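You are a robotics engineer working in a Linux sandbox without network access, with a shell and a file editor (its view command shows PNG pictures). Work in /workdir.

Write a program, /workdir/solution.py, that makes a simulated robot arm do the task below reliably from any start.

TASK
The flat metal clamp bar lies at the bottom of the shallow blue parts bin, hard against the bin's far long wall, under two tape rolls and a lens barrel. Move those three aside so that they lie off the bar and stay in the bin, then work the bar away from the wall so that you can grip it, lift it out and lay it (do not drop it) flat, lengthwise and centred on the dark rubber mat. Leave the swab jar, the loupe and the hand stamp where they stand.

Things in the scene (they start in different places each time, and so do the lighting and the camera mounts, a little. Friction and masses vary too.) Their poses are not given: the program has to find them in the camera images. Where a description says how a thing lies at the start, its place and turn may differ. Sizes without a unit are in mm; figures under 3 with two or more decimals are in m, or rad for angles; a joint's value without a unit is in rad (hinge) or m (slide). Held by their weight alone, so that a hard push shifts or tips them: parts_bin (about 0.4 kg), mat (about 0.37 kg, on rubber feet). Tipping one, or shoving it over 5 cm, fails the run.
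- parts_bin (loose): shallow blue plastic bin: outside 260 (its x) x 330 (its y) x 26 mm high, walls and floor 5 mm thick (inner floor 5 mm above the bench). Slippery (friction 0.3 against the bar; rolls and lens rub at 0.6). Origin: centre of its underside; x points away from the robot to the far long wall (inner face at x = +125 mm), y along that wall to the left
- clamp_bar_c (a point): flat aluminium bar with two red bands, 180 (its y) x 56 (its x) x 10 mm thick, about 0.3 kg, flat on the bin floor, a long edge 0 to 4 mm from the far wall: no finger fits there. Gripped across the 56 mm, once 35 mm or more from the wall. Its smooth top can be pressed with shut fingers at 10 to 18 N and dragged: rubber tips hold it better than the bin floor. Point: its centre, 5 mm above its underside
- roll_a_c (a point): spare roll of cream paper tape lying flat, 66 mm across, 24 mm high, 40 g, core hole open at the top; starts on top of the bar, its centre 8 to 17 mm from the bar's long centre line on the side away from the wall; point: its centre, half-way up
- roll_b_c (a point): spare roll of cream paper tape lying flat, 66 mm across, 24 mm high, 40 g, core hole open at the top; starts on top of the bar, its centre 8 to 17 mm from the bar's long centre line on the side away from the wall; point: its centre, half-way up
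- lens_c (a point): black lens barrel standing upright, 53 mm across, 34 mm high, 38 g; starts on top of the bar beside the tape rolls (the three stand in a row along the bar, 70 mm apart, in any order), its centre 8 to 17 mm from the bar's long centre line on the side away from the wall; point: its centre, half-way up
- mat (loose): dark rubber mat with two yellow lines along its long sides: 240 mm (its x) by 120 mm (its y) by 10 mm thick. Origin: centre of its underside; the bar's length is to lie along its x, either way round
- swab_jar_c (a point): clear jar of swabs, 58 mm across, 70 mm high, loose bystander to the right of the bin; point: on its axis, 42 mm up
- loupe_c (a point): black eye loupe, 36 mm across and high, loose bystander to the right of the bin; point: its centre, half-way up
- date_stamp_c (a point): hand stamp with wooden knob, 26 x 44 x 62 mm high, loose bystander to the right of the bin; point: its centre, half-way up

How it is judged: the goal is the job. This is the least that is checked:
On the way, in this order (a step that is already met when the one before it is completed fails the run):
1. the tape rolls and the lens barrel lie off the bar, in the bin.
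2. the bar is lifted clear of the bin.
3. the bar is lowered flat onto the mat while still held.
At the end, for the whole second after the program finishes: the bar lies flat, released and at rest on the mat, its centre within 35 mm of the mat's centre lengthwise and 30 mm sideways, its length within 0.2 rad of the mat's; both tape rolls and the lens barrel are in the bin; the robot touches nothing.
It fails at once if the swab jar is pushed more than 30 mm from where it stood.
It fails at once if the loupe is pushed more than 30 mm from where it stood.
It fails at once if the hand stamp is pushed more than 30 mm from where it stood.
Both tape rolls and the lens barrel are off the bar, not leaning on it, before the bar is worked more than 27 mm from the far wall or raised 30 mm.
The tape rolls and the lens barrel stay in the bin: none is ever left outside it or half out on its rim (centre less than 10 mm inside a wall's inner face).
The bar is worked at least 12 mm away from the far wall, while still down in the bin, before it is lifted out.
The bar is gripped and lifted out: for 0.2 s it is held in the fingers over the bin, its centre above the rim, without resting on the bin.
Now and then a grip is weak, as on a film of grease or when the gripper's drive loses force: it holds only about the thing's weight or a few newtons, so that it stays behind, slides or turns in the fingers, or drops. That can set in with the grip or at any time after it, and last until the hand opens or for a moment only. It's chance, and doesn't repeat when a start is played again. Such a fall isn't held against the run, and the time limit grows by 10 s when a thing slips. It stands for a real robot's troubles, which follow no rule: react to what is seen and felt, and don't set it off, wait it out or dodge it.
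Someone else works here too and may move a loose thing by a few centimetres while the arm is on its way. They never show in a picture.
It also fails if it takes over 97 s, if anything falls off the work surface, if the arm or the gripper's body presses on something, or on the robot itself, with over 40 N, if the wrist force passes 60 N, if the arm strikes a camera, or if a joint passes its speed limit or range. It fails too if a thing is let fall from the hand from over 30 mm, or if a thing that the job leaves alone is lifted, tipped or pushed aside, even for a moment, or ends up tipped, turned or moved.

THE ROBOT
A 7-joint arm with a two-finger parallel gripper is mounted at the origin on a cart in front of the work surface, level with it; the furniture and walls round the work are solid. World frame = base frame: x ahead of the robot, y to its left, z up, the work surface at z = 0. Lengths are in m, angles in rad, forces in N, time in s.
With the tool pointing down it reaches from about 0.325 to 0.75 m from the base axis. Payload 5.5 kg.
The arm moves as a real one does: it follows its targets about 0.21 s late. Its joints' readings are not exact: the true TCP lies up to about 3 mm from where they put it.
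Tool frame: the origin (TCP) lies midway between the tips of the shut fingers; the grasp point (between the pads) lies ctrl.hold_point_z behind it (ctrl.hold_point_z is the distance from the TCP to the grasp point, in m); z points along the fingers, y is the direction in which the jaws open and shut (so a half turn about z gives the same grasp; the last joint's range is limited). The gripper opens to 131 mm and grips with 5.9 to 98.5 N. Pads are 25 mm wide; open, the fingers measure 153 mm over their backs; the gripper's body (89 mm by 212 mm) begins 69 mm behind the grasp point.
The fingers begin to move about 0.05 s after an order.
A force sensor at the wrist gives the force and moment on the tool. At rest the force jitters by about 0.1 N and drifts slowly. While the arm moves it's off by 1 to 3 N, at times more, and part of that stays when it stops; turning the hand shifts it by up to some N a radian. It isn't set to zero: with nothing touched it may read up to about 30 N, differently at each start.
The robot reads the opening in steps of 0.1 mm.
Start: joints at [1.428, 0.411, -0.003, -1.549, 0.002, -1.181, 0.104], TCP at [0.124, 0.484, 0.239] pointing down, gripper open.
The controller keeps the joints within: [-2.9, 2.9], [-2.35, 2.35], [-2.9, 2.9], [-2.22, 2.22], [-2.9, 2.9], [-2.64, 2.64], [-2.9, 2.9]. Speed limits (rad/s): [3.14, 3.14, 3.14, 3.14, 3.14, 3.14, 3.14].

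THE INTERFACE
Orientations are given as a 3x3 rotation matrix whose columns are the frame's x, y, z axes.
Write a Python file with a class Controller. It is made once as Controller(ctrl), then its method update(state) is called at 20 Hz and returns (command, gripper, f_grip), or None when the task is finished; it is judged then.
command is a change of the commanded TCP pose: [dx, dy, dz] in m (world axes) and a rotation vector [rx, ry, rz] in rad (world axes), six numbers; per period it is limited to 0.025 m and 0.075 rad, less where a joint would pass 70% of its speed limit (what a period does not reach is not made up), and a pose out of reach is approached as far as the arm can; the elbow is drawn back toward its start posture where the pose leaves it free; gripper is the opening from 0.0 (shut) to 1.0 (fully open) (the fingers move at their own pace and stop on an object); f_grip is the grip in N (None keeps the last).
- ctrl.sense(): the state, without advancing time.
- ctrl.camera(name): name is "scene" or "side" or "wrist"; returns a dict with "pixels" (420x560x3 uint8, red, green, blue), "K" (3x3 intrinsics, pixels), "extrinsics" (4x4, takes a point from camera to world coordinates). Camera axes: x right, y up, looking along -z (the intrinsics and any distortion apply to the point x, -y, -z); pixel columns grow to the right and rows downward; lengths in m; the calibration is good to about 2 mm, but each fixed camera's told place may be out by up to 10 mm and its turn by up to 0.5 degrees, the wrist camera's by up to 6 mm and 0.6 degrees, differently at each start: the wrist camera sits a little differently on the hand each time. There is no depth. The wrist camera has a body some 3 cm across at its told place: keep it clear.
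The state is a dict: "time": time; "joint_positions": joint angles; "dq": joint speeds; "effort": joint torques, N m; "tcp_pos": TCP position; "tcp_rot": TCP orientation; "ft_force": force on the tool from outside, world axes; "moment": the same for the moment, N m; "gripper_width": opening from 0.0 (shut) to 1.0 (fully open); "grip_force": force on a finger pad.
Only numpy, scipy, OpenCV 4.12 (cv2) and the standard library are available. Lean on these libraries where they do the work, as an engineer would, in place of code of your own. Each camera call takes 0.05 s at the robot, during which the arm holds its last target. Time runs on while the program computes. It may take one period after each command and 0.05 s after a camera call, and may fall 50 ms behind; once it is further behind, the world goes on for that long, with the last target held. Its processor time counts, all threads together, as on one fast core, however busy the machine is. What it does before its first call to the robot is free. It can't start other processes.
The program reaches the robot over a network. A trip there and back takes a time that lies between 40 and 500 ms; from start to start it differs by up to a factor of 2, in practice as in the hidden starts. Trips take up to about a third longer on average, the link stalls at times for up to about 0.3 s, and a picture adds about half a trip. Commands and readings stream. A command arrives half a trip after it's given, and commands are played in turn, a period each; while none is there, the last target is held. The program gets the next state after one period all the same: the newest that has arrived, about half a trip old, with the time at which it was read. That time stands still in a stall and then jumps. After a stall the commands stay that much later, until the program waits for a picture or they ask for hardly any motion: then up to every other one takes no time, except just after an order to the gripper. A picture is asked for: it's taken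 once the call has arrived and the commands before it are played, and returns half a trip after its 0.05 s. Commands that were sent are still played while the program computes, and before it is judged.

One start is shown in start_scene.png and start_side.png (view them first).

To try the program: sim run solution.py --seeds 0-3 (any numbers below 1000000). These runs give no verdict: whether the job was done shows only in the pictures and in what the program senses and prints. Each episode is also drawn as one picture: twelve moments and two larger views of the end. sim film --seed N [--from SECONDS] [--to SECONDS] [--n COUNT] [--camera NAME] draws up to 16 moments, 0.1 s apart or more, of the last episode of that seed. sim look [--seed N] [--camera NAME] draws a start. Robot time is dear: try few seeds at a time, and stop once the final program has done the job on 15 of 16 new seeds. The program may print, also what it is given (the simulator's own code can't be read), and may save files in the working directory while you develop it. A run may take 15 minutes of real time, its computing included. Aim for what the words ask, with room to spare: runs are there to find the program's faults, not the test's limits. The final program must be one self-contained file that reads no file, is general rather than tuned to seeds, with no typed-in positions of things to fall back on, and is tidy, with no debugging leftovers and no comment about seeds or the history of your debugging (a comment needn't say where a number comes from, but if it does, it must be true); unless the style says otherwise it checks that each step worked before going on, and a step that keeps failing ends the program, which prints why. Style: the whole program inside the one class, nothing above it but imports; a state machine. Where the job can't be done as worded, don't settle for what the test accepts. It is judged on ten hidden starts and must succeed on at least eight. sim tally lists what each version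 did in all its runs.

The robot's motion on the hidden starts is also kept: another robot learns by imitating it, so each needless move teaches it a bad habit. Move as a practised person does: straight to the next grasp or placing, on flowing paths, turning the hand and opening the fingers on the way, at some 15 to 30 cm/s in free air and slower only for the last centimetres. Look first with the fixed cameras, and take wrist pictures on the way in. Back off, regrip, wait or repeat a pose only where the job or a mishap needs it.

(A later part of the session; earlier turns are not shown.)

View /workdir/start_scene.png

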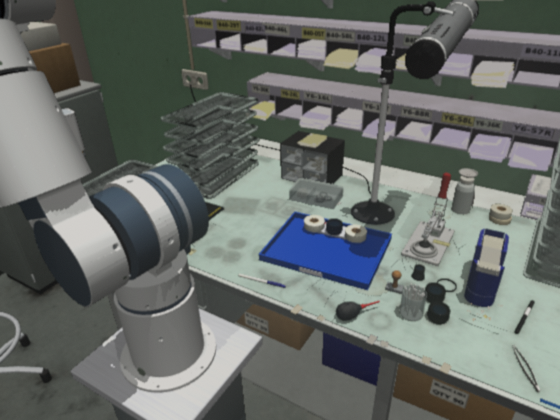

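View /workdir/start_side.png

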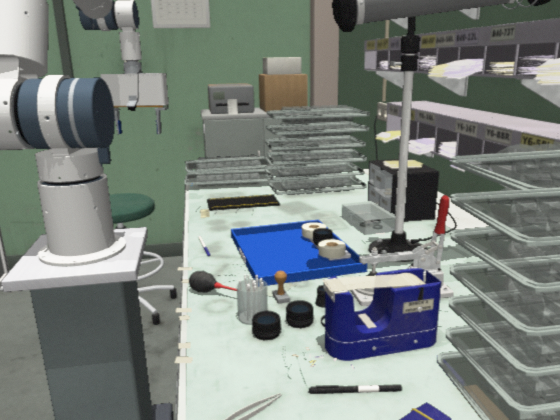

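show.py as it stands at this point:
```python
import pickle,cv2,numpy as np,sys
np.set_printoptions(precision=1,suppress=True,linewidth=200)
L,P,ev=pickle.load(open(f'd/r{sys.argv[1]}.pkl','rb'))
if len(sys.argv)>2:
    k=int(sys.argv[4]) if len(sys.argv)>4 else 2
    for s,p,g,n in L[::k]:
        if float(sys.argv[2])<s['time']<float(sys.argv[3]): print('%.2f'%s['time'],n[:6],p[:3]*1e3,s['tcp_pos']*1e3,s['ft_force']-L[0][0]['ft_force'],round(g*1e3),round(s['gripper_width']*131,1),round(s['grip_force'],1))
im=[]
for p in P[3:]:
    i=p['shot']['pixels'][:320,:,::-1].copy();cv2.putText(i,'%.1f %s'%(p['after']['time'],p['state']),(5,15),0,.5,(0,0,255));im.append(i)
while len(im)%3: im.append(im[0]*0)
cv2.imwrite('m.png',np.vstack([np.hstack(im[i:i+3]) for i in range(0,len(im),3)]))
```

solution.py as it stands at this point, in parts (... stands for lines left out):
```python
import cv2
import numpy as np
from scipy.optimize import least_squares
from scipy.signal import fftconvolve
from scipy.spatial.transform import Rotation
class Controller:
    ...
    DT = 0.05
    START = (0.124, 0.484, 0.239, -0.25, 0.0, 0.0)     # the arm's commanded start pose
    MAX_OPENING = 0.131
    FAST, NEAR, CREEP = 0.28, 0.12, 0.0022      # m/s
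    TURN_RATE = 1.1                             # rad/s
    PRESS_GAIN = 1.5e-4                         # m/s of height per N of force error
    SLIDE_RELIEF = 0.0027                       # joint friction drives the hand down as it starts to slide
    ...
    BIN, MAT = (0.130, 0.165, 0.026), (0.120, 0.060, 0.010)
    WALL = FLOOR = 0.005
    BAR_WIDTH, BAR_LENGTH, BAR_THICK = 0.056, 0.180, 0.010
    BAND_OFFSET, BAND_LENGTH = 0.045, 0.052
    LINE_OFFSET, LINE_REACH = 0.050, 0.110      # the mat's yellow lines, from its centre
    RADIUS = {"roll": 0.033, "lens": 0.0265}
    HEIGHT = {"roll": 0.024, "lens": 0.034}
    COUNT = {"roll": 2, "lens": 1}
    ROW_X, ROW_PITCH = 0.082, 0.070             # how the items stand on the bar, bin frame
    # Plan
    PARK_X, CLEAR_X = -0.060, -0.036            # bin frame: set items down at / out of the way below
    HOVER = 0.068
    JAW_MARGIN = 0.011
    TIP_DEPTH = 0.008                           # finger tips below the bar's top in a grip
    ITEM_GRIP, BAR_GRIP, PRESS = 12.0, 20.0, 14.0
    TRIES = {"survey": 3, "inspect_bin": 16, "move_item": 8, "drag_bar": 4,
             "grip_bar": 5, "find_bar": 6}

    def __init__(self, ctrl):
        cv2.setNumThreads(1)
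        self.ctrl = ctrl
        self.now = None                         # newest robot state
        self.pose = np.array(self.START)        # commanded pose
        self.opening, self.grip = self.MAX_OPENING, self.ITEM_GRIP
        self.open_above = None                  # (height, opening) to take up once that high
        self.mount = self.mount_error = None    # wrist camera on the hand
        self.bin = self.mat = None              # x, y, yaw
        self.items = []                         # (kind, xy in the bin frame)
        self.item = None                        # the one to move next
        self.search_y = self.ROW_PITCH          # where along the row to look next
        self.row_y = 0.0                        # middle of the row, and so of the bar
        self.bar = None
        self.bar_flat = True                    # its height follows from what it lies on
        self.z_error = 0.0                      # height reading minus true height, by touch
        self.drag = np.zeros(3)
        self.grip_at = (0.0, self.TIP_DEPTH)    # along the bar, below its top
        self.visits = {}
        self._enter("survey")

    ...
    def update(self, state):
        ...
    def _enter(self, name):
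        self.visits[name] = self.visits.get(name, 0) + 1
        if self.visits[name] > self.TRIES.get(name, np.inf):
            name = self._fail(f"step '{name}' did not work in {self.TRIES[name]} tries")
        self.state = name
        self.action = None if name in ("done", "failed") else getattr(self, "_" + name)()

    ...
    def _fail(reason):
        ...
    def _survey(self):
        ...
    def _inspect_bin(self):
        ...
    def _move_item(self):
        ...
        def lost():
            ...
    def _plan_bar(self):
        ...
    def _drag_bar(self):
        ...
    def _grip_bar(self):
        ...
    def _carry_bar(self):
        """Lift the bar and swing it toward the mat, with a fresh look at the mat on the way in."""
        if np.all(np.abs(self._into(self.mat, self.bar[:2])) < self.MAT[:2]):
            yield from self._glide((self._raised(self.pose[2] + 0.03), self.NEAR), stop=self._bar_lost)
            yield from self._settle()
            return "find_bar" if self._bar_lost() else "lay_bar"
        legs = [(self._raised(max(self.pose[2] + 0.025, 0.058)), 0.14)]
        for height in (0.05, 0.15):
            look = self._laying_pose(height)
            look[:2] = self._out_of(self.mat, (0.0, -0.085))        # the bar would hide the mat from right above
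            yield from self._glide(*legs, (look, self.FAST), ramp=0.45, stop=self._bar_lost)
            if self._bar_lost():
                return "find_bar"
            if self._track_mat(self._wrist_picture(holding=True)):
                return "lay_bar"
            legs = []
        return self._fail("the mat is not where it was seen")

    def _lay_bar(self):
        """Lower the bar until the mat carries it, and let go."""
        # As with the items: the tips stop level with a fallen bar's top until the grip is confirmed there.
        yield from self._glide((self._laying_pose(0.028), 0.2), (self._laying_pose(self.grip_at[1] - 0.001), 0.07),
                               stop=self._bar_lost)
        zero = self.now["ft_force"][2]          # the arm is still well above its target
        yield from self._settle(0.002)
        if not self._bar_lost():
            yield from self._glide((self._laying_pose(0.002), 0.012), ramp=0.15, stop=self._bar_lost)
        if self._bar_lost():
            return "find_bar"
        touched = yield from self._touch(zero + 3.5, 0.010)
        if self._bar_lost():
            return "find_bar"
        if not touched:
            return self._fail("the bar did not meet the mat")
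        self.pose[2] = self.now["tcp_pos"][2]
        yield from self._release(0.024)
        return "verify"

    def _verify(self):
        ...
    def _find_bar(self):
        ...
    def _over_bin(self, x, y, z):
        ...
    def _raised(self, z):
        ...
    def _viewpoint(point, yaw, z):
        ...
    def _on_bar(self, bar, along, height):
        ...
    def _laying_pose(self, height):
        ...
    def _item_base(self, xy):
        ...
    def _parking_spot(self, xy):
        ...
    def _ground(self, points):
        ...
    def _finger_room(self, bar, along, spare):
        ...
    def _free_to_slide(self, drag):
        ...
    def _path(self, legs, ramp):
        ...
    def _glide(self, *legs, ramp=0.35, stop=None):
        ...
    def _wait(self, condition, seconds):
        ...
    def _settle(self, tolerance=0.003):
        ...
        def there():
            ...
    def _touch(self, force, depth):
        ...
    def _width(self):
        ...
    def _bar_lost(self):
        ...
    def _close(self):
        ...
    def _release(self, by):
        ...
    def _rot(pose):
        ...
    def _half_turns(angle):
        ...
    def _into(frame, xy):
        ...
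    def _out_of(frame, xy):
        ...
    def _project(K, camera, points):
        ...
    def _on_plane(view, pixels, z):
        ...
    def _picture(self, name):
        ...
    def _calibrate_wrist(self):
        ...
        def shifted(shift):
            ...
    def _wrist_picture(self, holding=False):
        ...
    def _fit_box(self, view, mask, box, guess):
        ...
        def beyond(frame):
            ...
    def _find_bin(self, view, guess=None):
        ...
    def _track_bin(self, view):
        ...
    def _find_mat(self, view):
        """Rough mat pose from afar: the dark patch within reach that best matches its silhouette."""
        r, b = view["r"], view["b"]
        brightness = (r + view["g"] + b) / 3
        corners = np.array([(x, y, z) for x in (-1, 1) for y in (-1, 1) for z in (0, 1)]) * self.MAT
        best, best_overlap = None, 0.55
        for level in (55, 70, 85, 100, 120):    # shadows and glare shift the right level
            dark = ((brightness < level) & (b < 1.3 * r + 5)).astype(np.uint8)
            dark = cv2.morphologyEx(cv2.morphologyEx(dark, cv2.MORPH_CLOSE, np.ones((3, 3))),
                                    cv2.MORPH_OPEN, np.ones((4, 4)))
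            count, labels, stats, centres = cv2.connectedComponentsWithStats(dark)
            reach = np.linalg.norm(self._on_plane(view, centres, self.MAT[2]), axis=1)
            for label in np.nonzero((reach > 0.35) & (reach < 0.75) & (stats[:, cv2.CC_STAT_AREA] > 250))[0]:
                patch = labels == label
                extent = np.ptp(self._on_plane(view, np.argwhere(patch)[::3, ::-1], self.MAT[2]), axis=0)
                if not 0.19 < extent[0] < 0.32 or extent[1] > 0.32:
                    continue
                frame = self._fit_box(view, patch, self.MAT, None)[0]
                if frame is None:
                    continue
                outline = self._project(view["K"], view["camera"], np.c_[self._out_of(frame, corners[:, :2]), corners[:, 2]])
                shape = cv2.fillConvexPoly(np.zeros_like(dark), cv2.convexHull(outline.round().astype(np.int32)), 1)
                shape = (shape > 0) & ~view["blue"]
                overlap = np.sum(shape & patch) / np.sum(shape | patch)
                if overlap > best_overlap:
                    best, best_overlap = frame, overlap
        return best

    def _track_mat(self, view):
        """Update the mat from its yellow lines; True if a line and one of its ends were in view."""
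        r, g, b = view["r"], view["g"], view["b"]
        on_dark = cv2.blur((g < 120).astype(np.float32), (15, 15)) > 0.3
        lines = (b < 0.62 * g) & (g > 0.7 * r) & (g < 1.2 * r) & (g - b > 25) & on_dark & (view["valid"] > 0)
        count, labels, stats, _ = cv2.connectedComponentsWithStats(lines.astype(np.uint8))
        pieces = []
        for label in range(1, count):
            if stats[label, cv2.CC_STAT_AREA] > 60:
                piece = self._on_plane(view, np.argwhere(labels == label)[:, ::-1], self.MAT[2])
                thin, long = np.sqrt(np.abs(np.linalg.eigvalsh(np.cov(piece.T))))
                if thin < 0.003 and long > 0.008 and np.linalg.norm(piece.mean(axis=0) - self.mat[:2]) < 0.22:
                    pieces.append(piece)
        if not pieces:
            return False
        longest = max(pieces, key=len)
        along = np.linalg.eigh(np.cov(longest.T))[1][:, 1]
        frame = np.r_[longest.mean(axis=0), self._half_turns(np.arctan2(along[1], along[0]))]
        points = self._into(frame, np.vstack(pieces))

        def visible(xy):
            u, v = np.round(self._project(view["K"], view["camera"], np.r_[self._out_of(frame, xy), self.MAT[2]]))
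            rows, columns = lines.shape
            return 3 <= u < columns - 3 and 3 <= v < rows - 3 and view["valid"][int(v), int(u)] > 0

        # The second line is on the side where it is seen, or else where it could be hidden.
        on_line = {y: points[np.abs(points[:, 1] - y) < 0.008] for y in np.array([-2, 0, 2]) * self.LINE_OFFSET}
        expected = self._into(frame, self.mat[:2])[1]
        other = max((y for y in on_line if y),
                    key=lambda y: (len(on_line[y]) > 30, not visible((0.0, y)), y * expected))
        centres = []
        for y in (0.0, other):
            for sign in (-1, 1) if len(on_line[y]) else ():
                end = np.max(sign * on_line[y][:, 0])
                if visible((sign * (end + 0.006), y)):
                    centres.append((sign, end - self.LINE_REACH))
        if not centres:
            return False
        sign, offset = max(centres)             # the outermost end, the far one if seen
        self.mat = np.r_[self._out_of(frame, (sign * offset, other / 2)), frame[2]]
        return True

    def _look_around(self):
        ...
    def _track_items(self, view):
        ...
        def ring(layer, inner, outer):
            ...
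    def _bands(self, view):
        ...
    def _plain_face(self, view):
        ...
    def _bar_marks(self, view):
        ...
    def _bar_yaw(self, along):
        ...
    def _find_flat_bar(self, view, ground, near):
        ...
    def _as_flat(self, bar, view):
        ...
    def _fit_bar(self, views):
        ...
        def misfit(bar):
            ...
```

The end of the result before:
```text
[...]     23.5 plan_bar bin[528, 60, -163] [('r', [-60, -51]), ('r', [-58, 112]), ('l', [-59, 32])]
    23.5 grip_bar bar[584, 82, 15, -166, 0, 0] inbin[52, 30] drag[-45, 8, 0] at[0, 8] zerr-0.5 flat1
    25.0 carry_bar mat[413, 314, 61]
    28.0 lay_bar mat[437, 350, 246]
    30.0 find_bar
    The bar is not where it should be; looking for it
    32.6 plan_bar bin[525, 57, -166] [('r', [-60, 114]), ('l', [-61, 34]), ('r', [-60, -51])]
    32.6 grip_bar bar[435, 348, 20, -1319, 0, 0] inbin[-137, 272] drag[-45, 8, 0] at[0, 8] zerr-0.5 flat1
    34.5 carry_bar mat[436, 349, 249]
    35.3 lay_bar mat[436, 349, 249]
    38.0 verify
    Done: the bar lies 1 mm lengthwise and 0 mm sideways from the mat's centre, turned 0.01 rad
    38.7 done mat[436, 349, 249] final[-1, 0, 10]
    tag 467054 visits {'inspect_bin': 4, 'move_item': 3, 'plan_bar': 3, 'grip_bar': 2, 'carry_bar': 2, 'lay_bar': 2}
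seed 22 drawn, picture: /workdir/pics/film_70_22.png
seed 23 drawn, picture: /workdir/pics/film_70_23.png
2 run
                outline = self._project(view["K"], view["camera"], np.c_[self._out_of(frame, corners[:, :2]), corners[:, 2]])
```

```bash
cd /workdir; python3 - <<'E'
s=open('solution.py').read()
a='''                outline = self._project(view["K"], view["camera"], np.c_[self._out_of(frame, corners[:, :2]), corners[:, 2]])
'''
assert a in s
s=s.replace(a,'''                placed = np.c_[self._out_of(frame, corners[:, :2]), corners[:, 2]]
                outline = self._project(view["K"], view["camera"], placed)
''')
open('solution.py','w').write(s)
E
sim run solution.py --seeds 2000-2007 | grep -v "printed:" | sed 's/(forces smoothed.*limit)//'
```

```text
seed 2000: ran (32.71 s, 0.28 s of it while the program computed)
  peaks : {'wrist_N': 18.63, 'joint_speed': 0.47}; upsets: ['mat was moved 18 mm at 1.8 s']
    Done: the bar lies 0 mm lengthwise and 1 mm sideways from the mat's centre, turned 0.00 rad
seed 2001: ran (33.58 s, 0.17 s of it while the program computed)
  peaks : {'wrist_N': 18.32, 'joint_speed': 0.41}
    Done: the bar lies 1 mm lengthwise and 3 mm sideways from the mat's centre, turned 0.01 rad
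seed 2002: ran (34.93 s, 0.17 s of it while the program computed)
  peaks : {'wrist_N': 19.85, 'joint_speed': 0.38}
    Done: the bar lies 0 mm lengthwise and 3 mm sideways from the mat's centre, turned 0.02 rad
seed 2003: ran (32.47 s, 0.16 s of it while the program computed)
  peaks : {'wrist_N': 19.48, 'joint_speed': 0.42}
    Done: the bar lies 0 mm lengthwise and 2 mm sideways from the mat's centre, turned 0.00 rad
seed 2004: ran (36.33 s)
  peaks : {'wrist_N': 19.21, 'joint_speed': 0.44}; upsets: ['mat was moved 35 mm at 1.7 s']
    Giving up: the bar did not meet the mat
seed 2005: ran (31.87 s, 0.12 s of it while the program computed)
  peaks : {'wrist_N': 25.19, 'joint_speed': 0.44}; upsets: ['mat was moved 27 mm at 2.2 s']
    Done: the bar lies 1 mm lengthwise and 0 mm sideways from the mat's centre, turned 0.01 rad
seed 2006: ran (33.27 s, 0.12 s of it while the program computed)
  peaks : {'wrist_N': 19.65, 'joint_speed': 0.38}; upsets: ['mat was moved 24 mm at 2.0 s']
    Done: the bar lies 0 mm lengthwise and 2 mm sideways from the mat's centre, turned 0.01 rad
seed 2007: ran (37.51 s, 0.07 s of it while the program computed)
  peaks : {'wrist_N': 19.28, 'joint_speed': 0.4}; upsets: ['mat was moved 34 mm at 1.8 s']
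    The bar is not where it should be; looking for it
    Done: the bar lies 1 mm lengthwise and 1 mm sideways from the mat's centre, turned 0.02 rad
seed 2000 drawn, picture: /workdir/pics/film_78_2000.png
seed 2001 drawn, picture: /workdir/pics/film_78_2001.png
seed 2002 drawn, picture: /workdir/pics/film_78_2002.png
seed 2003 drawn, picture: /workdir/pics/film_78_2003.png
seed 2004 drawn, picture: /workdir/pics/film_78_2004.png
seed 2005 drawn, picture: /workdir/pics/film_78_2005.png
seed 2006 drawn, picture: /workdir/pics/film_78_2006.png
seed 2007 drawn, picture: /workdir/pics/film_78_2007.png
8 run
```

```bash
cd /workdir; sim film --seed 2004 --from 26 --to 35.5 --n 16 --camera wrist
```

View /workdir/pics/film_78_2004.png

```text
picture: /workdir/pics/part_1_2004.png
```

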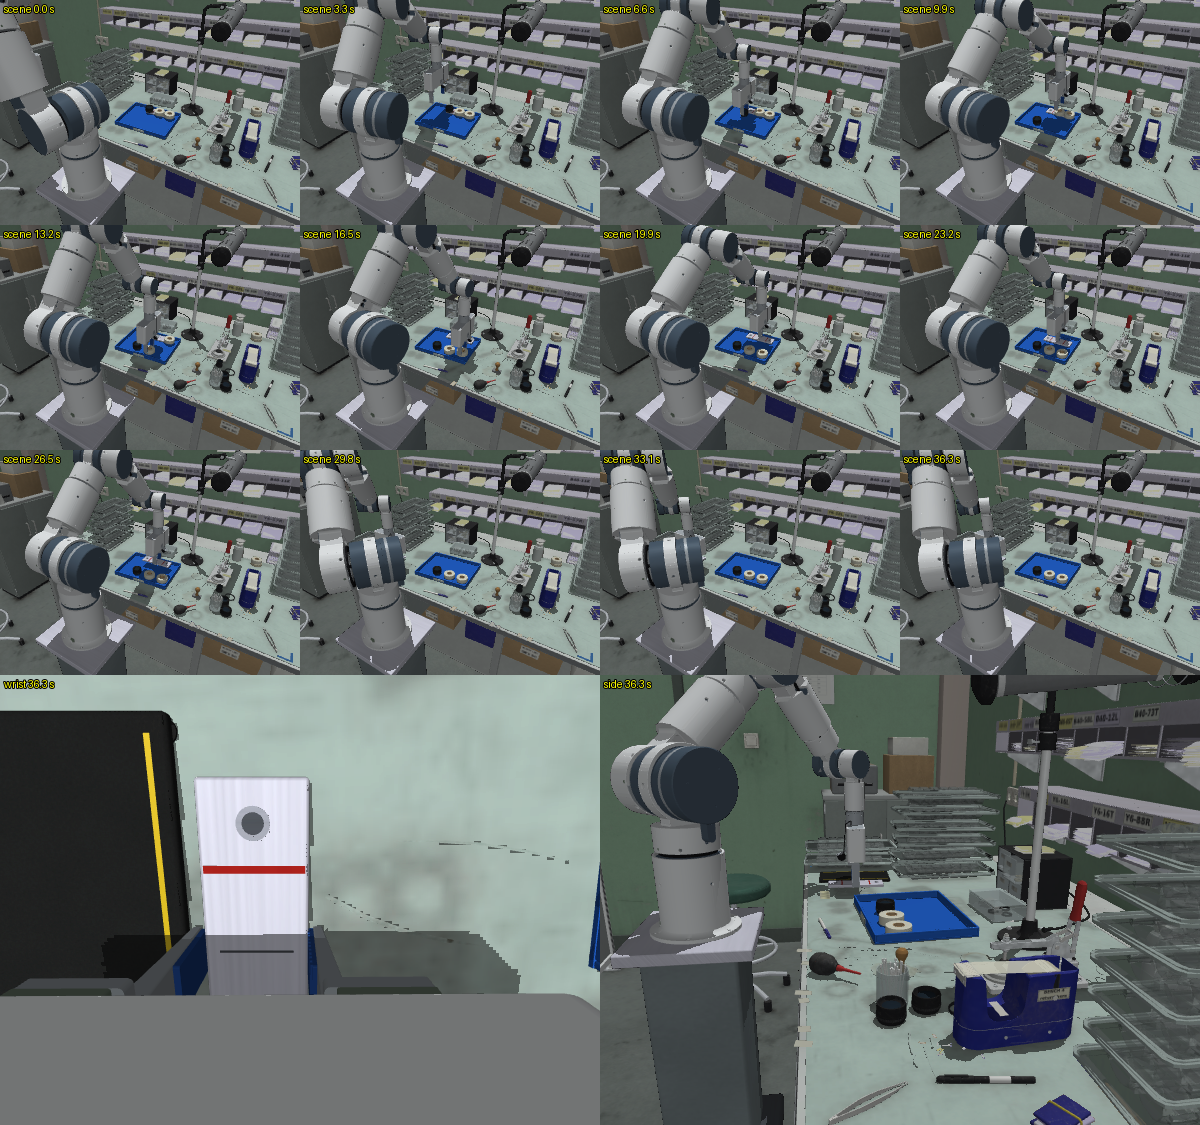

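View /workdir/pics/part_1_2004.png

```bash
cd /workdir; cat solution.py devtail.py > dev.py; sim run dev.py --seeds 2004 | tail -9 | cut -c1-140; T=$(ls -t d/r*.pkl | head -1 | tr -dc 0-9); python3 show.py $T; python3 -c "
import cv2;cv2.imwrite('m.png',cv2.imread('m.png')[320:])"
```

View /workdir/m.png

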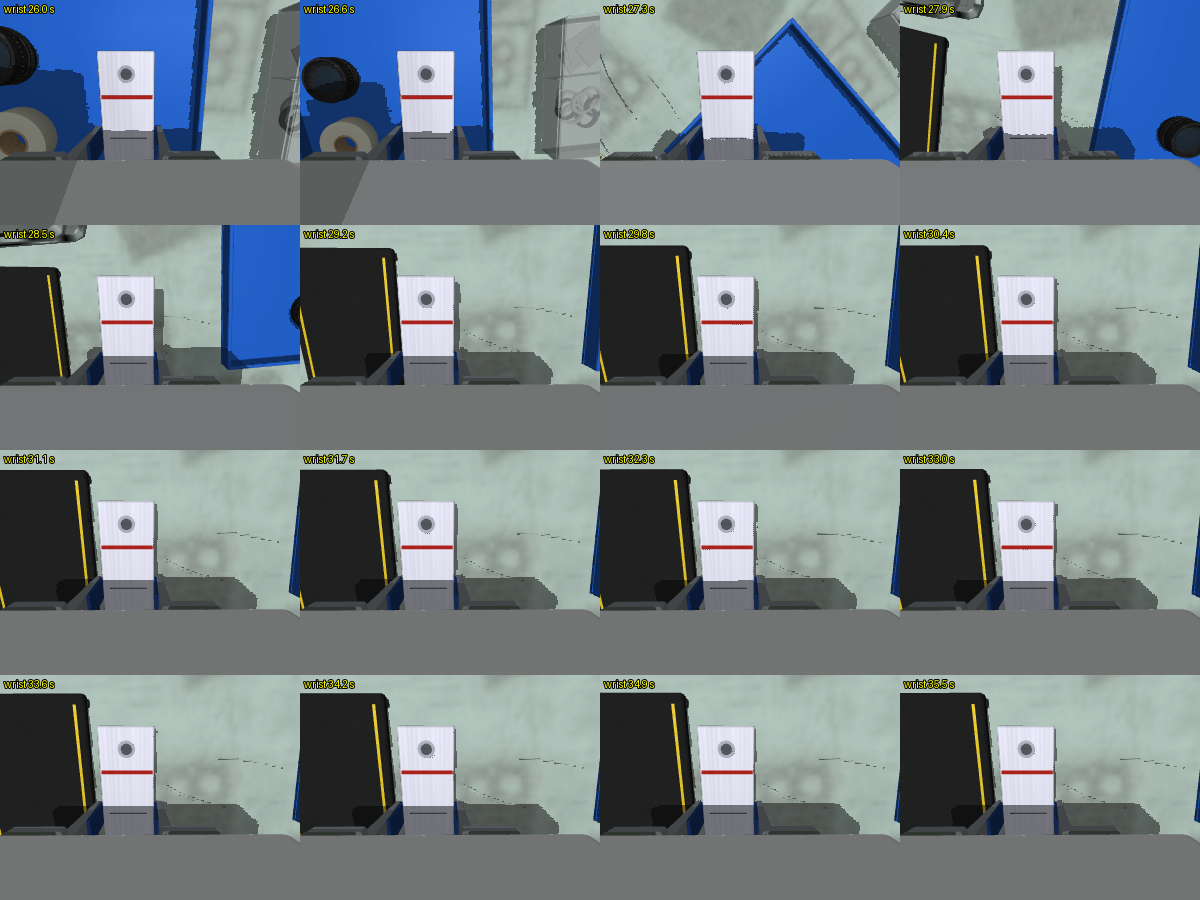

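```text
    24.1 plan_bar bin[546, 1, 57] [('r', [-61, -34]), ('r', [-60, -118]), ('l', [-59, 49])]
    24.1 grip_bar bar[601, -31, 15, 61, 0, 0] inbin[53, -35] drag[-44, -3, 0] at[0, 8] zerr-0.5 flat1
    25.6 carry_bar mat[442, 372, -37]
    27.9 lay_bar mat[428, 347, -51]
    Giving up: the bar did not meet the mat
    34.7 failed
    tag 459761 visits {'inspect_bin': 4, 'move_item': 3, 'plan_bar': 2}
seed 2004 drawn, picture: /workdir/pics/film_79_2004.png
1 run
```

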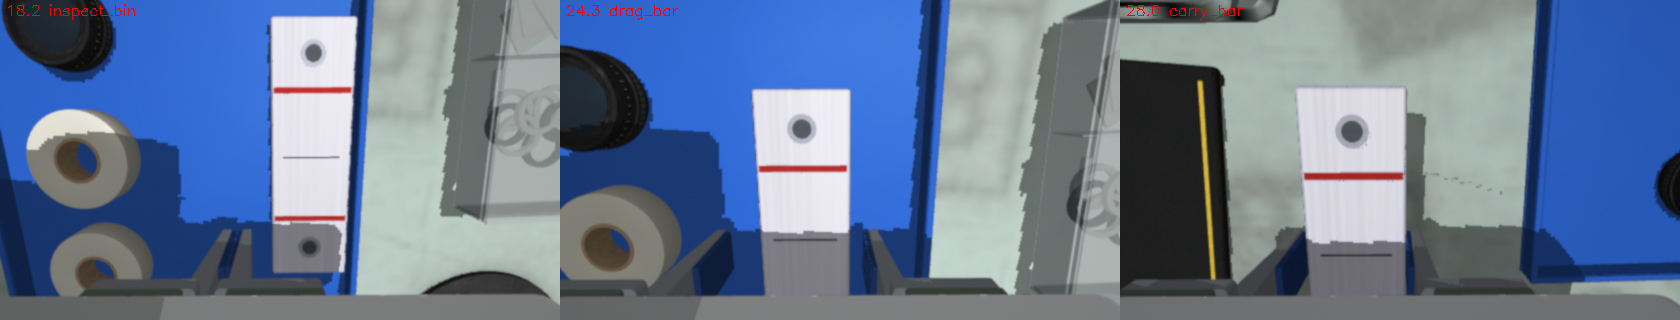

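```bash
cd /workdir; python3 - <<'E'
s=open('solution.py').read()
def rep(a,b):
    global s
    assert s.count(a)==1,(a,s.count(a)); s=s.replace(a,b)
def between(a,b,new):
    global s
    i=s.index(a);j=s.index(b,i); s=s[:i]+new+s[j:]
between("        def visible(xy):","        centres = []",'''        def shades(xs, ys):
            """Green level at those of the grid's points that are in view."""
            spots = self._out_of(frame, [(x, y) for x in xs for y in ys])
            u, v = self._project(view["K"], view["camera"], np.c_[spots, np.full(len(spots), self.MAT[2])]).T
            inside = (u > 3) & (u < g.shape[1] - 4) & (v > 3) & (v < g.shape[0] - 4)
            at = v[inside].astype(int), u[inside].astype(int)
            return g[at][view["valid"][at] > 0]

        stations = np.linspace(*np.percentile(self._into(frame, longest)[:, 0], (5, 90)), 25)
        border = shades(stations, (-0.0062, 0.0062))
        if not len(border):
            return False

        def rubber_share(y):
            beside = shades(stations, y * np.linspace(0.18, 0.7, 6))
            return np.mean(beside < 1.4 * np.percentile(border, 70) + 10) if len(beside) > 10 else 0.5

        # The second line is on the side where it is seen, or else where the rubber goes on.
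        on_line = {y: points[np.abs(points[:, 1] - y) < 0.008] for y in np.array([-2, 0, 2]) * self.LINE_OFFSET}
        other = max((y for y in on_line if y), key=lambda y: (len(on_line[y]) > 30, rubber_share(y)))
''')
rep("if visible((sign * (end + 0.006), y)):","if len(shades([sign * (end + 0.006)], [y])):")
rep('''            return self._fail("the bar did not meet the mat")
''','''            print("The bar did not meet the mat; looking again")
            self.bar[:2] = self.bin[:2]
            return "carry_bar"
''')
rep('''            self.bar[:2] = self.bin[:2]
''','')
rep('''        if np.all(np.abs(self._into(self.mat, self.bar[:2])) < self.MAT[:2]):
''','''        just_gripped = self.visits["carry_bar"] <= self.visits["grip_bar"]
        if just_gripped and np.all(np.abs(self._into(self.mat, self.bar[:2])) < self.MAT[:2]):
''')
rep('''        just_gripped = self.visits["carry_bar"] <= self.visits["grip_bar"]
        if just_gripped and''','''        if self.previous == "grip_bar" and''')
rep("        self.state = name\n","        self.previous, self.state = self.state, name\n")
rep("        self.visits = {}\n","        self.state = self.previous = None\n        self.visits = {}\n")
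rep('"grip_bar": 5, "find_bar": 6','"grip_bar": 5, "lay_bar": 5, "find_bar": 6')
rep("self._touch(zero + 3.5, 0.010)","self._touch(zero + 3.5, 0.008)")
open('solution.py','w').write(s)
E
cat > mt.py <<'E'
import pickle,cv2,numpy as np,glob
src=open('solution.py').read().replace("        other = max((y","        self.sh=sorted((round(float(rubber_share(y)),2),len(on_line[y])>30) for y in on_line if y)\n        other = max((y")
G={};exec(src,G);C=G['Controller']
class W:
    def camera(s,n): return d[n]
    def sense(s): return d['st']
for f in sorted(glob.glob('d/r*.pkl')):
    L,P,ev=pickle.load(open(f,'rb'));o=[]
    for p in P[3:]:
        if p['state'] in('carry_bar','verify'):
            d={'wrist':p['shot'],'st':p['after']};c=C(W());c.__dict__.update(p['mem']);c.now=p['now'];c.sh=None
            ok=c._track_mat(c._wrist_picture(p['state']=='carry_bar'));o.append((p['state'][0],ok,(c.mat*1e3).astype(int).tolist(),c.sh if p['state'][0]=='c' else ''))
    print(*o)
E
python3 mt.py; cat solution.py devtail.py > dev.py; sim run dev.py --seeds 2004 | grep -vE "inspect|move_item"| cut -c1-140
```

```text
('c', True, [444, 371, -241], [(0.0, False), (1.0, False)]) ('v', True, [444, 370, -239], '')
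('c', True, [404, 406, -275], [(0.0, False), (1.0, False)]) ('v', True, [403, 406, -274], '')
('c', True, [414, 332, -10], [(0.0, False), (1.0, False)]) ('v', True, [414, 331, -8], '')
('c', True, [420, 239, -67], [(0.0, False), (1.0, False)]) ('c', True, [420, 238, -67], [(0.0, False), (1.0, False)]) ('v', True, [419, 238, -66], '')
('c', True, [434, 236, 100], [(0.0, False), (1.0, False)]) ('v', True, [433, 236, 100], '')
('c', True, [433, 321, 233], [(0.5, False), (1.0, True)]) ('v', True, [432, 320, 237], '')
('c', True, [414, 339, -45], [(0.0, False), (1.0, False)]) ('v', True, [413, 339, -44], '')
('c', True, [419, 345, 148], [(0.0, False), (1.0, False)]) ('v', True, [418, 344, 150], '')
('c', True, [406, 325, 248], [(0.0, False), (1.0, False)]) ('c', True, [406, 325, 247], [(0.0, False), (1.0, False)]) ('v', True, [405, 324, 247], '')
('c', True, [432, 446, -51], [(0.0, False), (1.0, False)])
('c', True, [451, 351, -230], [(0.0, False), (1.0, False)]) ('c', True, [451, 351, -230], [(0.0, False), (1.0, False)]) ('v', True, [450, 351, -228], '')
('c', True, [404, 378, -151], [(0.0, False), (1.0, False)]) ('v', True, [404, 377, -151], '')
('c', True, [431, 311, 220], [(0.0, False), (1.0, False)]) ('v', True, [430, 310, 222], '')
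('c', False, [412, 314, 61], [(0.0, False), (1.0, True)]) ('c', True, [437, 349, 245], [(0.0, False), (1.0, True)]) ('v', True, [436, 349, 248], '')
('c', True, [378, 325, 109], [(0.0, False), (1.0, False)]) ('v', True, [378, 324, 111], '')
('c', True, [430, 408, -307], [(0.0, False), (1.0, False)]) ('v', True, [429, 407, -304], '')
('c', True, [395, 369, 2], [(0.0, False), (1.0, False)]) ('v', True, [395, 368, 4], '')
('c', True, [447, 383, 41], [(0.0, False), (1.0, False)]) ('v', True, [461, 382, 44], '')
('c', True, [500, 264, -285], [(0.0, False), (1.0, False)]) ('v', True, [500, 264, -283], '')
('c', True, [442, 408, 137], [(0.0, False), (1.0, False)]) ('v', True, [442, 407, 144], '')
('c', True, [448, 310, 98], [(0.0, False), (1.0, False)]) ('v', True, [448, 309, 96], '')
seed 2004: ran (37.74 s, 0.12 s of it while the program computed)
  peaks (forces smoothed over 0.04 s; joint_speed as a share of its limit): {'wrist_N': 24.46, 'joint_speed': 0.44}; upsets: ['mat was moved
  printed:
    18.7 plan_bar bin[546, 1, 59] [('r', [-60, -34]), ('r', [-60, -117]), ('l', [-57, 50])]
    18.7 drag_bar bar[642, -28, 15, 58, 0, 0] inbin[95, -35] drag[-44, -3, 0] at[0, 8] zerr0.0 flat1
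    24.9 plan_bar bin[546, 1, 57] [('r', [-60, -34]), ('r', [-60, -117]), ('l', [-57, 50])]
    24.9 grip_bar bar[601, -31, 15, 58, 0, 0] inbin[53, -35] drag[-44, -3, 0] at[0, 8] zerr-0.5 flat1
    26.3 carry_bar mat[442, 372, -37]
    27.0 find_bar
    The bar is not where it should be; looking for it
    27.7 plan_bar bin[546, 1, 59] [('r', [-60, -34]), ('l', [-59, 50]), ('r', [-60, -117])]
    27.7 grip_bar bar[594, -31, 15, 63, 0, 0] inbin[46, -35] drag[-44, -3, 0] at[0, 8] zerr-0.5 flat1
    29.7 carry_bar mat[442, 372, -37]
    32.0 lay_bar mat[433, 447, -52]
    35.5 verify
    Done: the bar lies 1 mm lengthwise and 2 mm sideways from the mat's centre, turned 0.00 rad
    36.2 done mat[433, 445, -51] final[-1, 2, -4]
seed 2004 drawn, picture: /workdir/pics/film_80_2004.png
1 run
```

```bash
cd /workdir; sim run solution.py --seeds 3000-3007 | grep -vE "printed:|drawn" | sed 's/(forces smoothed.*limit)//'
```

View /workdir/pics/film_80_2004.png

```text
seed 3000: ran (32.56 s, 0.28 s of it while the program computed)
  peaks : {'wrist_N': 19.12, 'joint_speed': 0.44}; upsets: ['mat was moved 17 mm at 2.0 s']
    Done: the bar lies 1 mm lengthwise and 2 mm sideways from the mat's centre, turned 0.01 rad
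seed 3001: ran (32.98 s, 0.2 s of it while the program computed)
  peaks : {'wrist_N': 19.22, 'joint_speed': 0.37}
    Done: the bar lies 0 mm lengthwise and 2 mm sideways from the mat's centre, turned 0.00 rad
seed 3002: ran (33.01 s, 0.27 s of it while the program computed)
  peaks : {'wrist_N': 19.67, 'joint_speed': 0.39}
    Done: the bar lies 0 mm lengthwise and 3 mm sideways from the mat's centre, turned 0.01 rad
seed 3003: ran (32.78 s, 0.24 s of it while the program computed)
  peaks : {'wrist_N': 19.54, 'joint_speed': 0.41}
    Done: the bar lies 1 mm lengthwise and 0 mm sideways from the mat's centre, turned 0.00 rad
seed 3004: ran (31.9 s, 0.05 s of it while the program computed)
  peaks : {'wrist_N': 18.26, 'joint_speed': 0.42}
    Done: the bar lies 0 mm lengthwise and 3 mm sideways from the mat's centre, turned 0.00 rad
seed 3005: ran (33.87 s)
  peaks : {'wrist_N': 19.19, 'joint_speed': 0.41}; upsets: ['mat was moved 35 mm at 2.0 s']
    Done: the bar lies 0 mm lengthwise and 0 mm sideways from the mat's centre, turned 0.01 rad
seed 3006: ran (33.97 s, 0.07 s of it while the program computed)
  peaks : {'wrist_N': 18.3, 'joint_speed': 0.43}; upsets: ['mat was moved 27 mm at 2.8 s']
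    Done: the bar lies 0 mm lengthwise and 1 mm sideways from the mat's centre, turned 0.00 rad
seed 3007: ran (31.26 s, 0.12 s of it while the program computed)
  peaks : {'wrist_N': 19.4, 'joint_speed': 0.44}; upsets: ['mat was moved 22 mm at 2.0 s']
    Done: the bar lies 0 mm lengthwise and 2 mm sideways from the mat's centre, turned 0.01 rad
8 run
```

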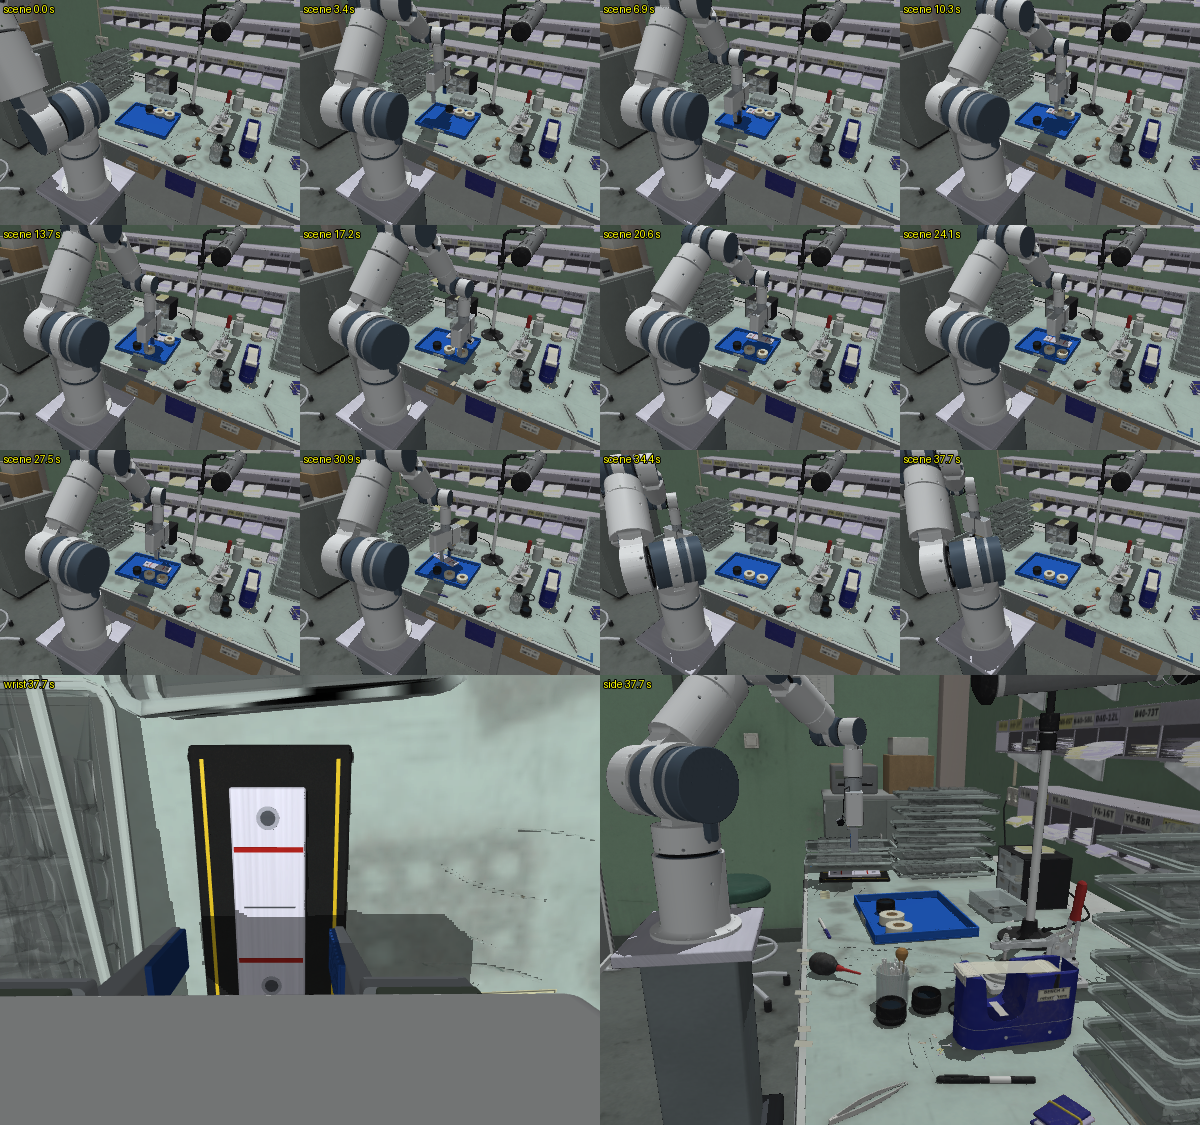

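```bash
cd /workdir; python3 show.py 459761 32.5 36 3; sim run solution.py --seeds 3008-3015 | grep -vE "printed:|drawn" | sed 's/(forces smoothed.*limit)//'
python3 - <<'E'
import cv2,glob,numpy as np
im=[cv2.resize(cv2.imread(glob.glob(f'/workdir/pics/film_*_{s}.png')[0])[675:],None,fx=.5,fy=.5,interpolation=cv2.INTER_AREA) for s in range(3000,3016)]
im+=[im[0]*0]*2
cv2.imwrite('/workdir/m.png',np.vstack([np.hstack(im[i:i+3]) for i in range(0,18,3)]))
E
```

View /workdir/m.png

```text
32.62 lay_ba [436.7 346.8  53.2] [440.2 294.1  61.3] [-0.3 -4.5 -3.6] 0 55.7 20.0
32.77 lay_ba [435.6 376.5  49.1] [439.2 314.1  57.9] [-1.3 -4.1 -3.5] 0 55.7 20.0
32.92 lay_ba [434.4 406.2  45. ] [437.9 341.2  53.9] [-0.4 -3.5 -3.4] 0 55.7 20.0
33.08 lay_ba [433.4 434.   40.5] [436.5 370.2  49.6] [-0.3 -3.4 -3. ] 0 55.7 20.0
33.23 lay_ba [432.9 446.1  32.6] [435.2 399.6  45.3] [-0.  -3.4 -3.6] 0 55.7 20.0
33.37 lay_ba [432.9 446.6  22.9] [433.9 425.5  40.5] [-0.4 -2.3 -3.5] 0 55.7 20.0
33.52 lay_ba [432.9 446.6  18.6] [432.5 440.9  32.5] [-0.4 -2.2 -3.1] 0 55.7 20.0
33.67 lay_ba [432.9 446.6  18.5] [430.5 445.6  24.3] [-0.6 -2.9 -4. ] 0 55.7 20.0
33.83 lay_ba [432.9 446.6  18.5] [433.  448.6  20.9] [-0.6 -3.7 -3. ] 0 55.7 20.0
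33.98 lay_ba [432.9 446.6  17.9] [433.2 447.1  18. ] [-0.6 -3.5 -3.4] 0 55.7 20.0
34.12 lay_ba [432.9 446.6  16.1] [432.3 445.9  15.3] [-0.3 -3.4 -3.7] 0 55.7 20.0
34.27 lay_ba [432.9 446.6  14.3] [432.5 446.1  15.4] [-0.4 -3.4 -3.1] 0 55.7 20.0
34.42 lay_ba [432.9 446.6  13.5] [432.9 446.7  15.3] [-0.4 -3.6 -3.2] 0 55.7 20.0
34.57 lay_ba [432.9 446.6  13.1] [432.9 446.7  14. ] [-0.5 -3.4 -3.4] 0 55.7 20.0
34.73 lay_ba [432.9 446.6  12.8] [432.9 446.8  13.1] [-0.2 -3.4 -3.3] 0 55.7 20.0
34.88 lay_ba [432.9 446.6  12.5] [433.  446.9  12.8] [-0.1 -3.3 -3.4] 0 55.7 20.0
35.02 lay_ba [432.9 446.6  12.1] [433.  446.9  12.4] [-0.2 -3.4 -3.3] 0 55.7 20.0
35.17 lay_ba [432.9 446.6  11.8] [433.  446.9  12.1] [-0.1 -3.1 -2.9] 0 55.7 20.0
35.33 lay_ba [432.9 446.6  12. ] [433.  446.9  12. ] [-1.2 -3.5  0.6] 80 55.7 20.0
35.48 verify [432.9 446.6  12.4] [433.5 447.3  11.8] [ 0.1 -3.   0.2] 80 63.8 0.0
35.62 verify [432.9 446.6  24. ] [433.2 446.9  11.7] [-0.5 -3.6 -0. ] 80 78.8 0.0
35.77 verify [432.9 446.6  52. ] [433.2 447.1  12.3] [-0.4 -3.8 -0.6] 80 79.6 0.0
35.92 verify [432.9 446.6  81.3] [432.3 446.3  21.8] [-0.7 -3.3 -0.4] 80 79.7 0.0
seed 3008: ran (33.26 s, 0.08 s of it while the program computed)
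  peaks : {'wrist_N': 18.38, 'joint_speed': 0.42}; upsets: ['mat was moved 26 mm at 2.2 s']
    Done: the bar lies 1 mm lengthwise and 1 mm sideways from the mat's centre, turned 0.00 rad
seed 3009: ran (31.39 s, 0.1 s of it while the program computed)
  peaks : {'wrist_N': 18.24, 'joint_speed': 0.41}; upsets: ['mat was moved 21 mm at 1.9 s']
    Done: the bar lies 1 mm lengthwise and 1 mm sideways from the mat's centre, turned 0.00 rad
seed 3010: ran (32.33 s, 0.07 s of it while the program computed)
  peaks : {'wrist_N': 18.18, 'joint_speed': 0.45}; upsets: ['mat was moved 18 mm at 1.8 s']
    Done: the bar lies 1 mm lengthwise and 2 mm sideways from the mat's centre, turned 0.02 rad
seed 3011: ran (33.67 s, 0.07 s of it while the program computed)
  peaks : {'wrist_N': 18.46, 'joint_speed': 0.39}; upsets: ['mat was moved 27 mm at 1.8 s']
    Done: the bar lies 0 mm lengthwise and 3 mm sideways from the mat's centre, turned 0.01 rad
seed 3012: ran (32.24 s)
  peaks : {'wrist_N': 18.51, 'joint_speed': 0.46}
    Done: the bar lies 1 mm lengthwise and 3 mm sideways from the mat's centre, turned 0.02 rad
seed 3013: ran (32.37 s)
  peaks : {'wrist_N': 18.98, 'joint_speed': 0.42}
    Done: the bar lies 0 mm lengthwise and 1 mm sideways from the mat's centre, turned 0.00 rad
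seed 3014: ran (34.2 s, 0.06 s of it while the program computed)
  peaks : {'wrist_N': 22.74, 'joint_speed': 0.39}; upsets: ['mat was moved 22 mm at 2.0 s']
    Done: the bar lies 0 mm lengthwise and 2 mm sideways from the mat's centre, turned 0.02 rad
seed 3015: ran (31.97 s)
  peaks : {'wrist_N': 18.69, 'joint_speed': 0.46}; upsets: ['mat was moved 17 mm at 1.6 s']
    Done: the bar lies 1 mm lengthwise and 2 mm sideways from the mat's centre, turned 0.01 rad
8 run
```

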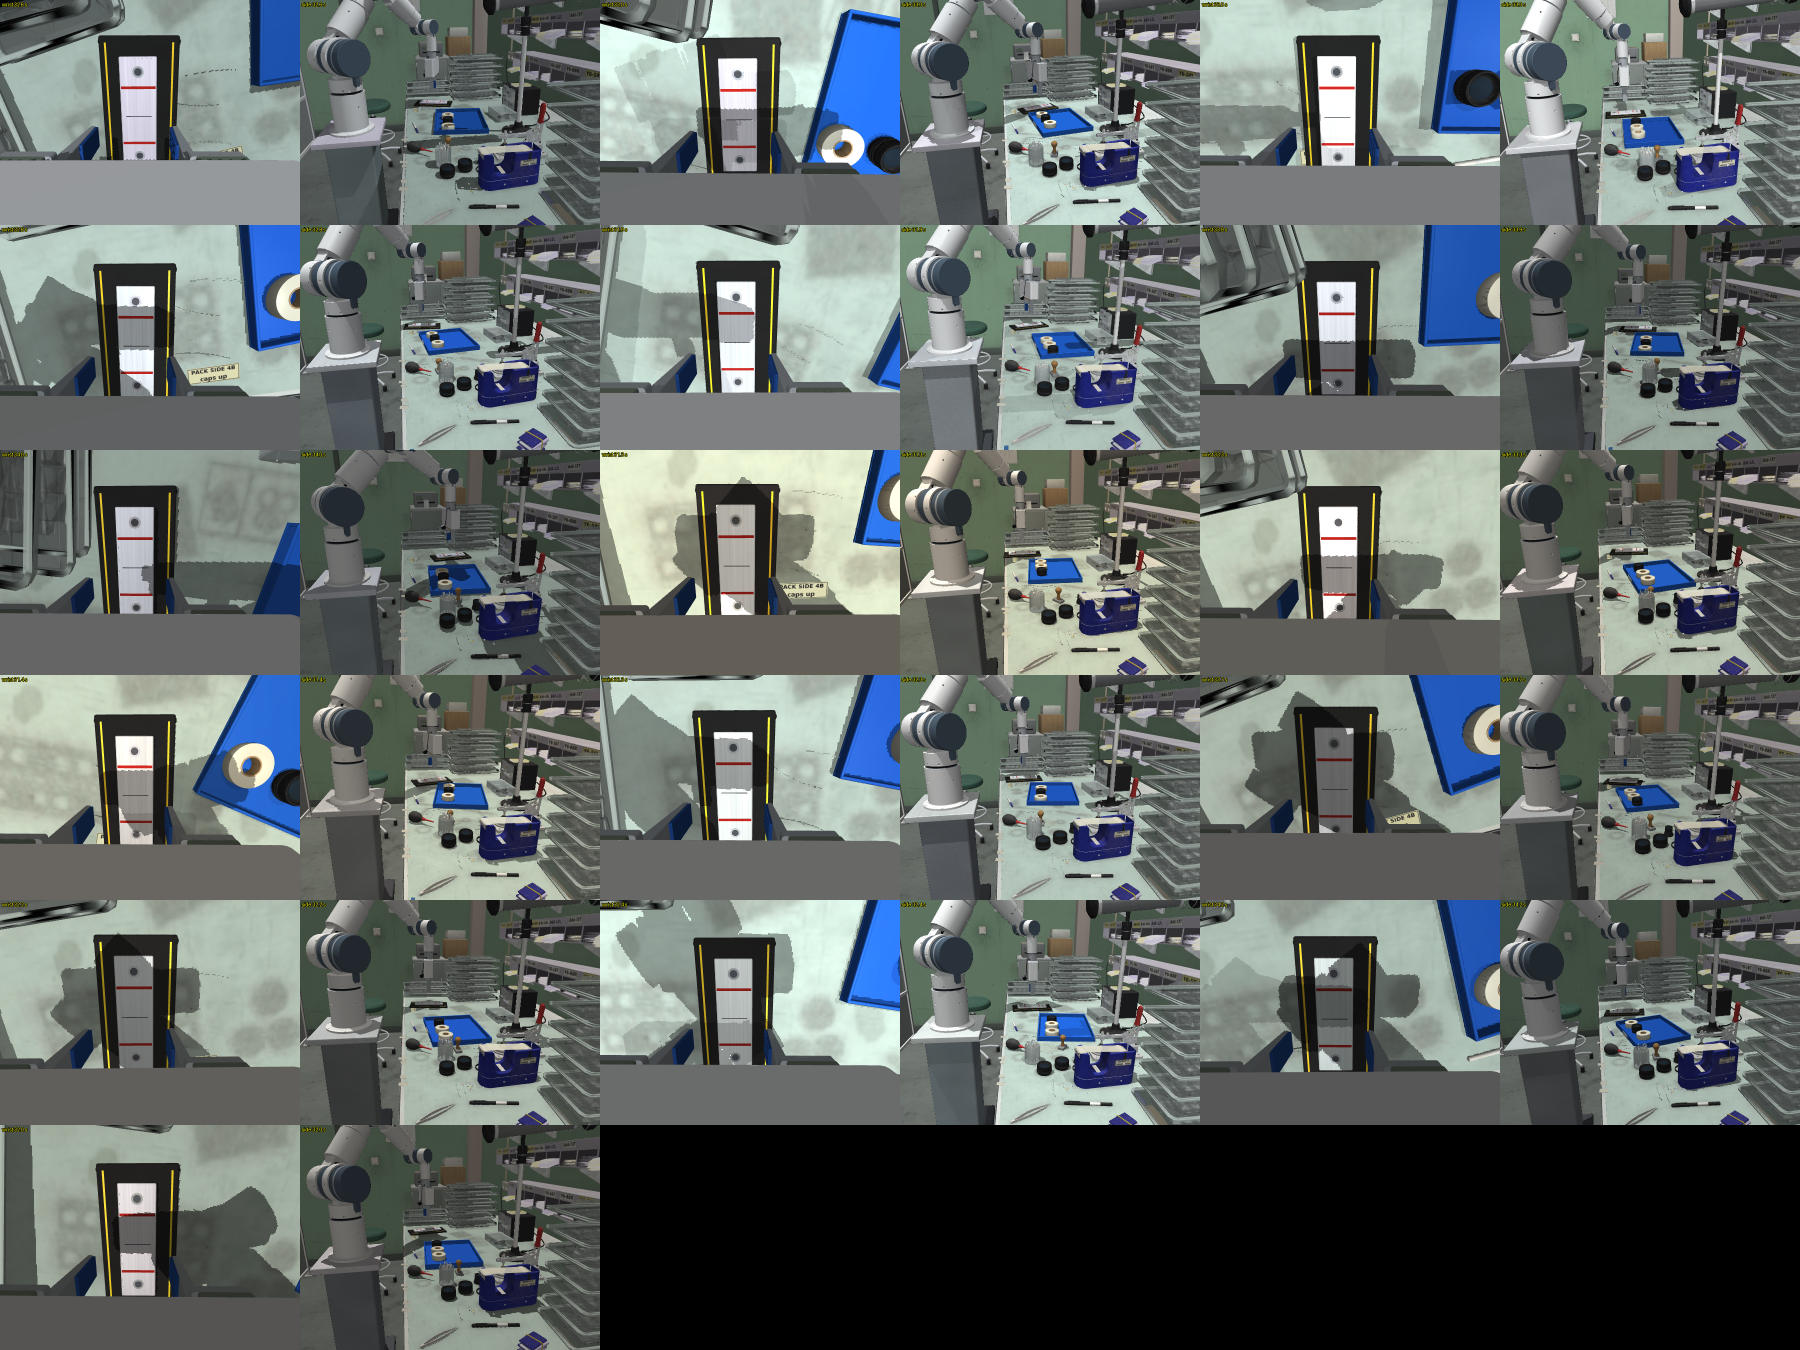

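```bash
cd /workdir; sim tally | tail -8; grep -nE "open\(|seed|pickle|debug" solution.py; grep -n "^[a-zA-Z]" solution.py; wc -l solution.py
```

```text
version 9, dev.py: 6 runs, on seeds 10-11,13,15-17; peak wrist force 23 N, highest fall 36 mm, largest shift of a thing to be left alone 0 mm
version 10, dev.py: 3 runs, on seeds 18-20; peak wrist force 63 N, highest fall 11 mm, largest shift of a thing to be left alone 0 mm
version 11, dev.py: 3 runs, on seeds 18-19,21; peak wrist force 35 N, highest fall 8 mm, largest shift of a thing to be left alone 0 mm
version 12, dev.py: 2 runs, on seeds 22-23; peak wrist force 43 N, highest fall 15 mm, largest shift of a thing to be left alone 0 mm
version 13, solution.py: 8 runs, on seeds 2000-2007; peak wrist force 25 N, highest fall 0 mm, largest shift of a thing to be left alone 0 mm
version 14, dev.py: 1 runs, on seeds 2004; peak wrist force 19 N, highest fall 0 mm, largest shift of a thing to be left alone 0 mm
version 15, dev.py: 1 runs, on seeds 2004; peak wrist force 24 N, highest fall 0 mm, largest shift of a thing to be left alone 0 mm
version 16, solution.py as it stands: 16 runs, on seeds 3000-3015; peak wrist force 23 N, highest fall 0 mm, largest shift of a thing to be left alone 0 mm
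1:import cv2
2:import numpy as np
3:from scipy.optimize import least_squares
4:from scipy.signal import fftconvolve
5:from scipy.spatial.transform import Rotation
8:class Controller:
895 solution.py
```

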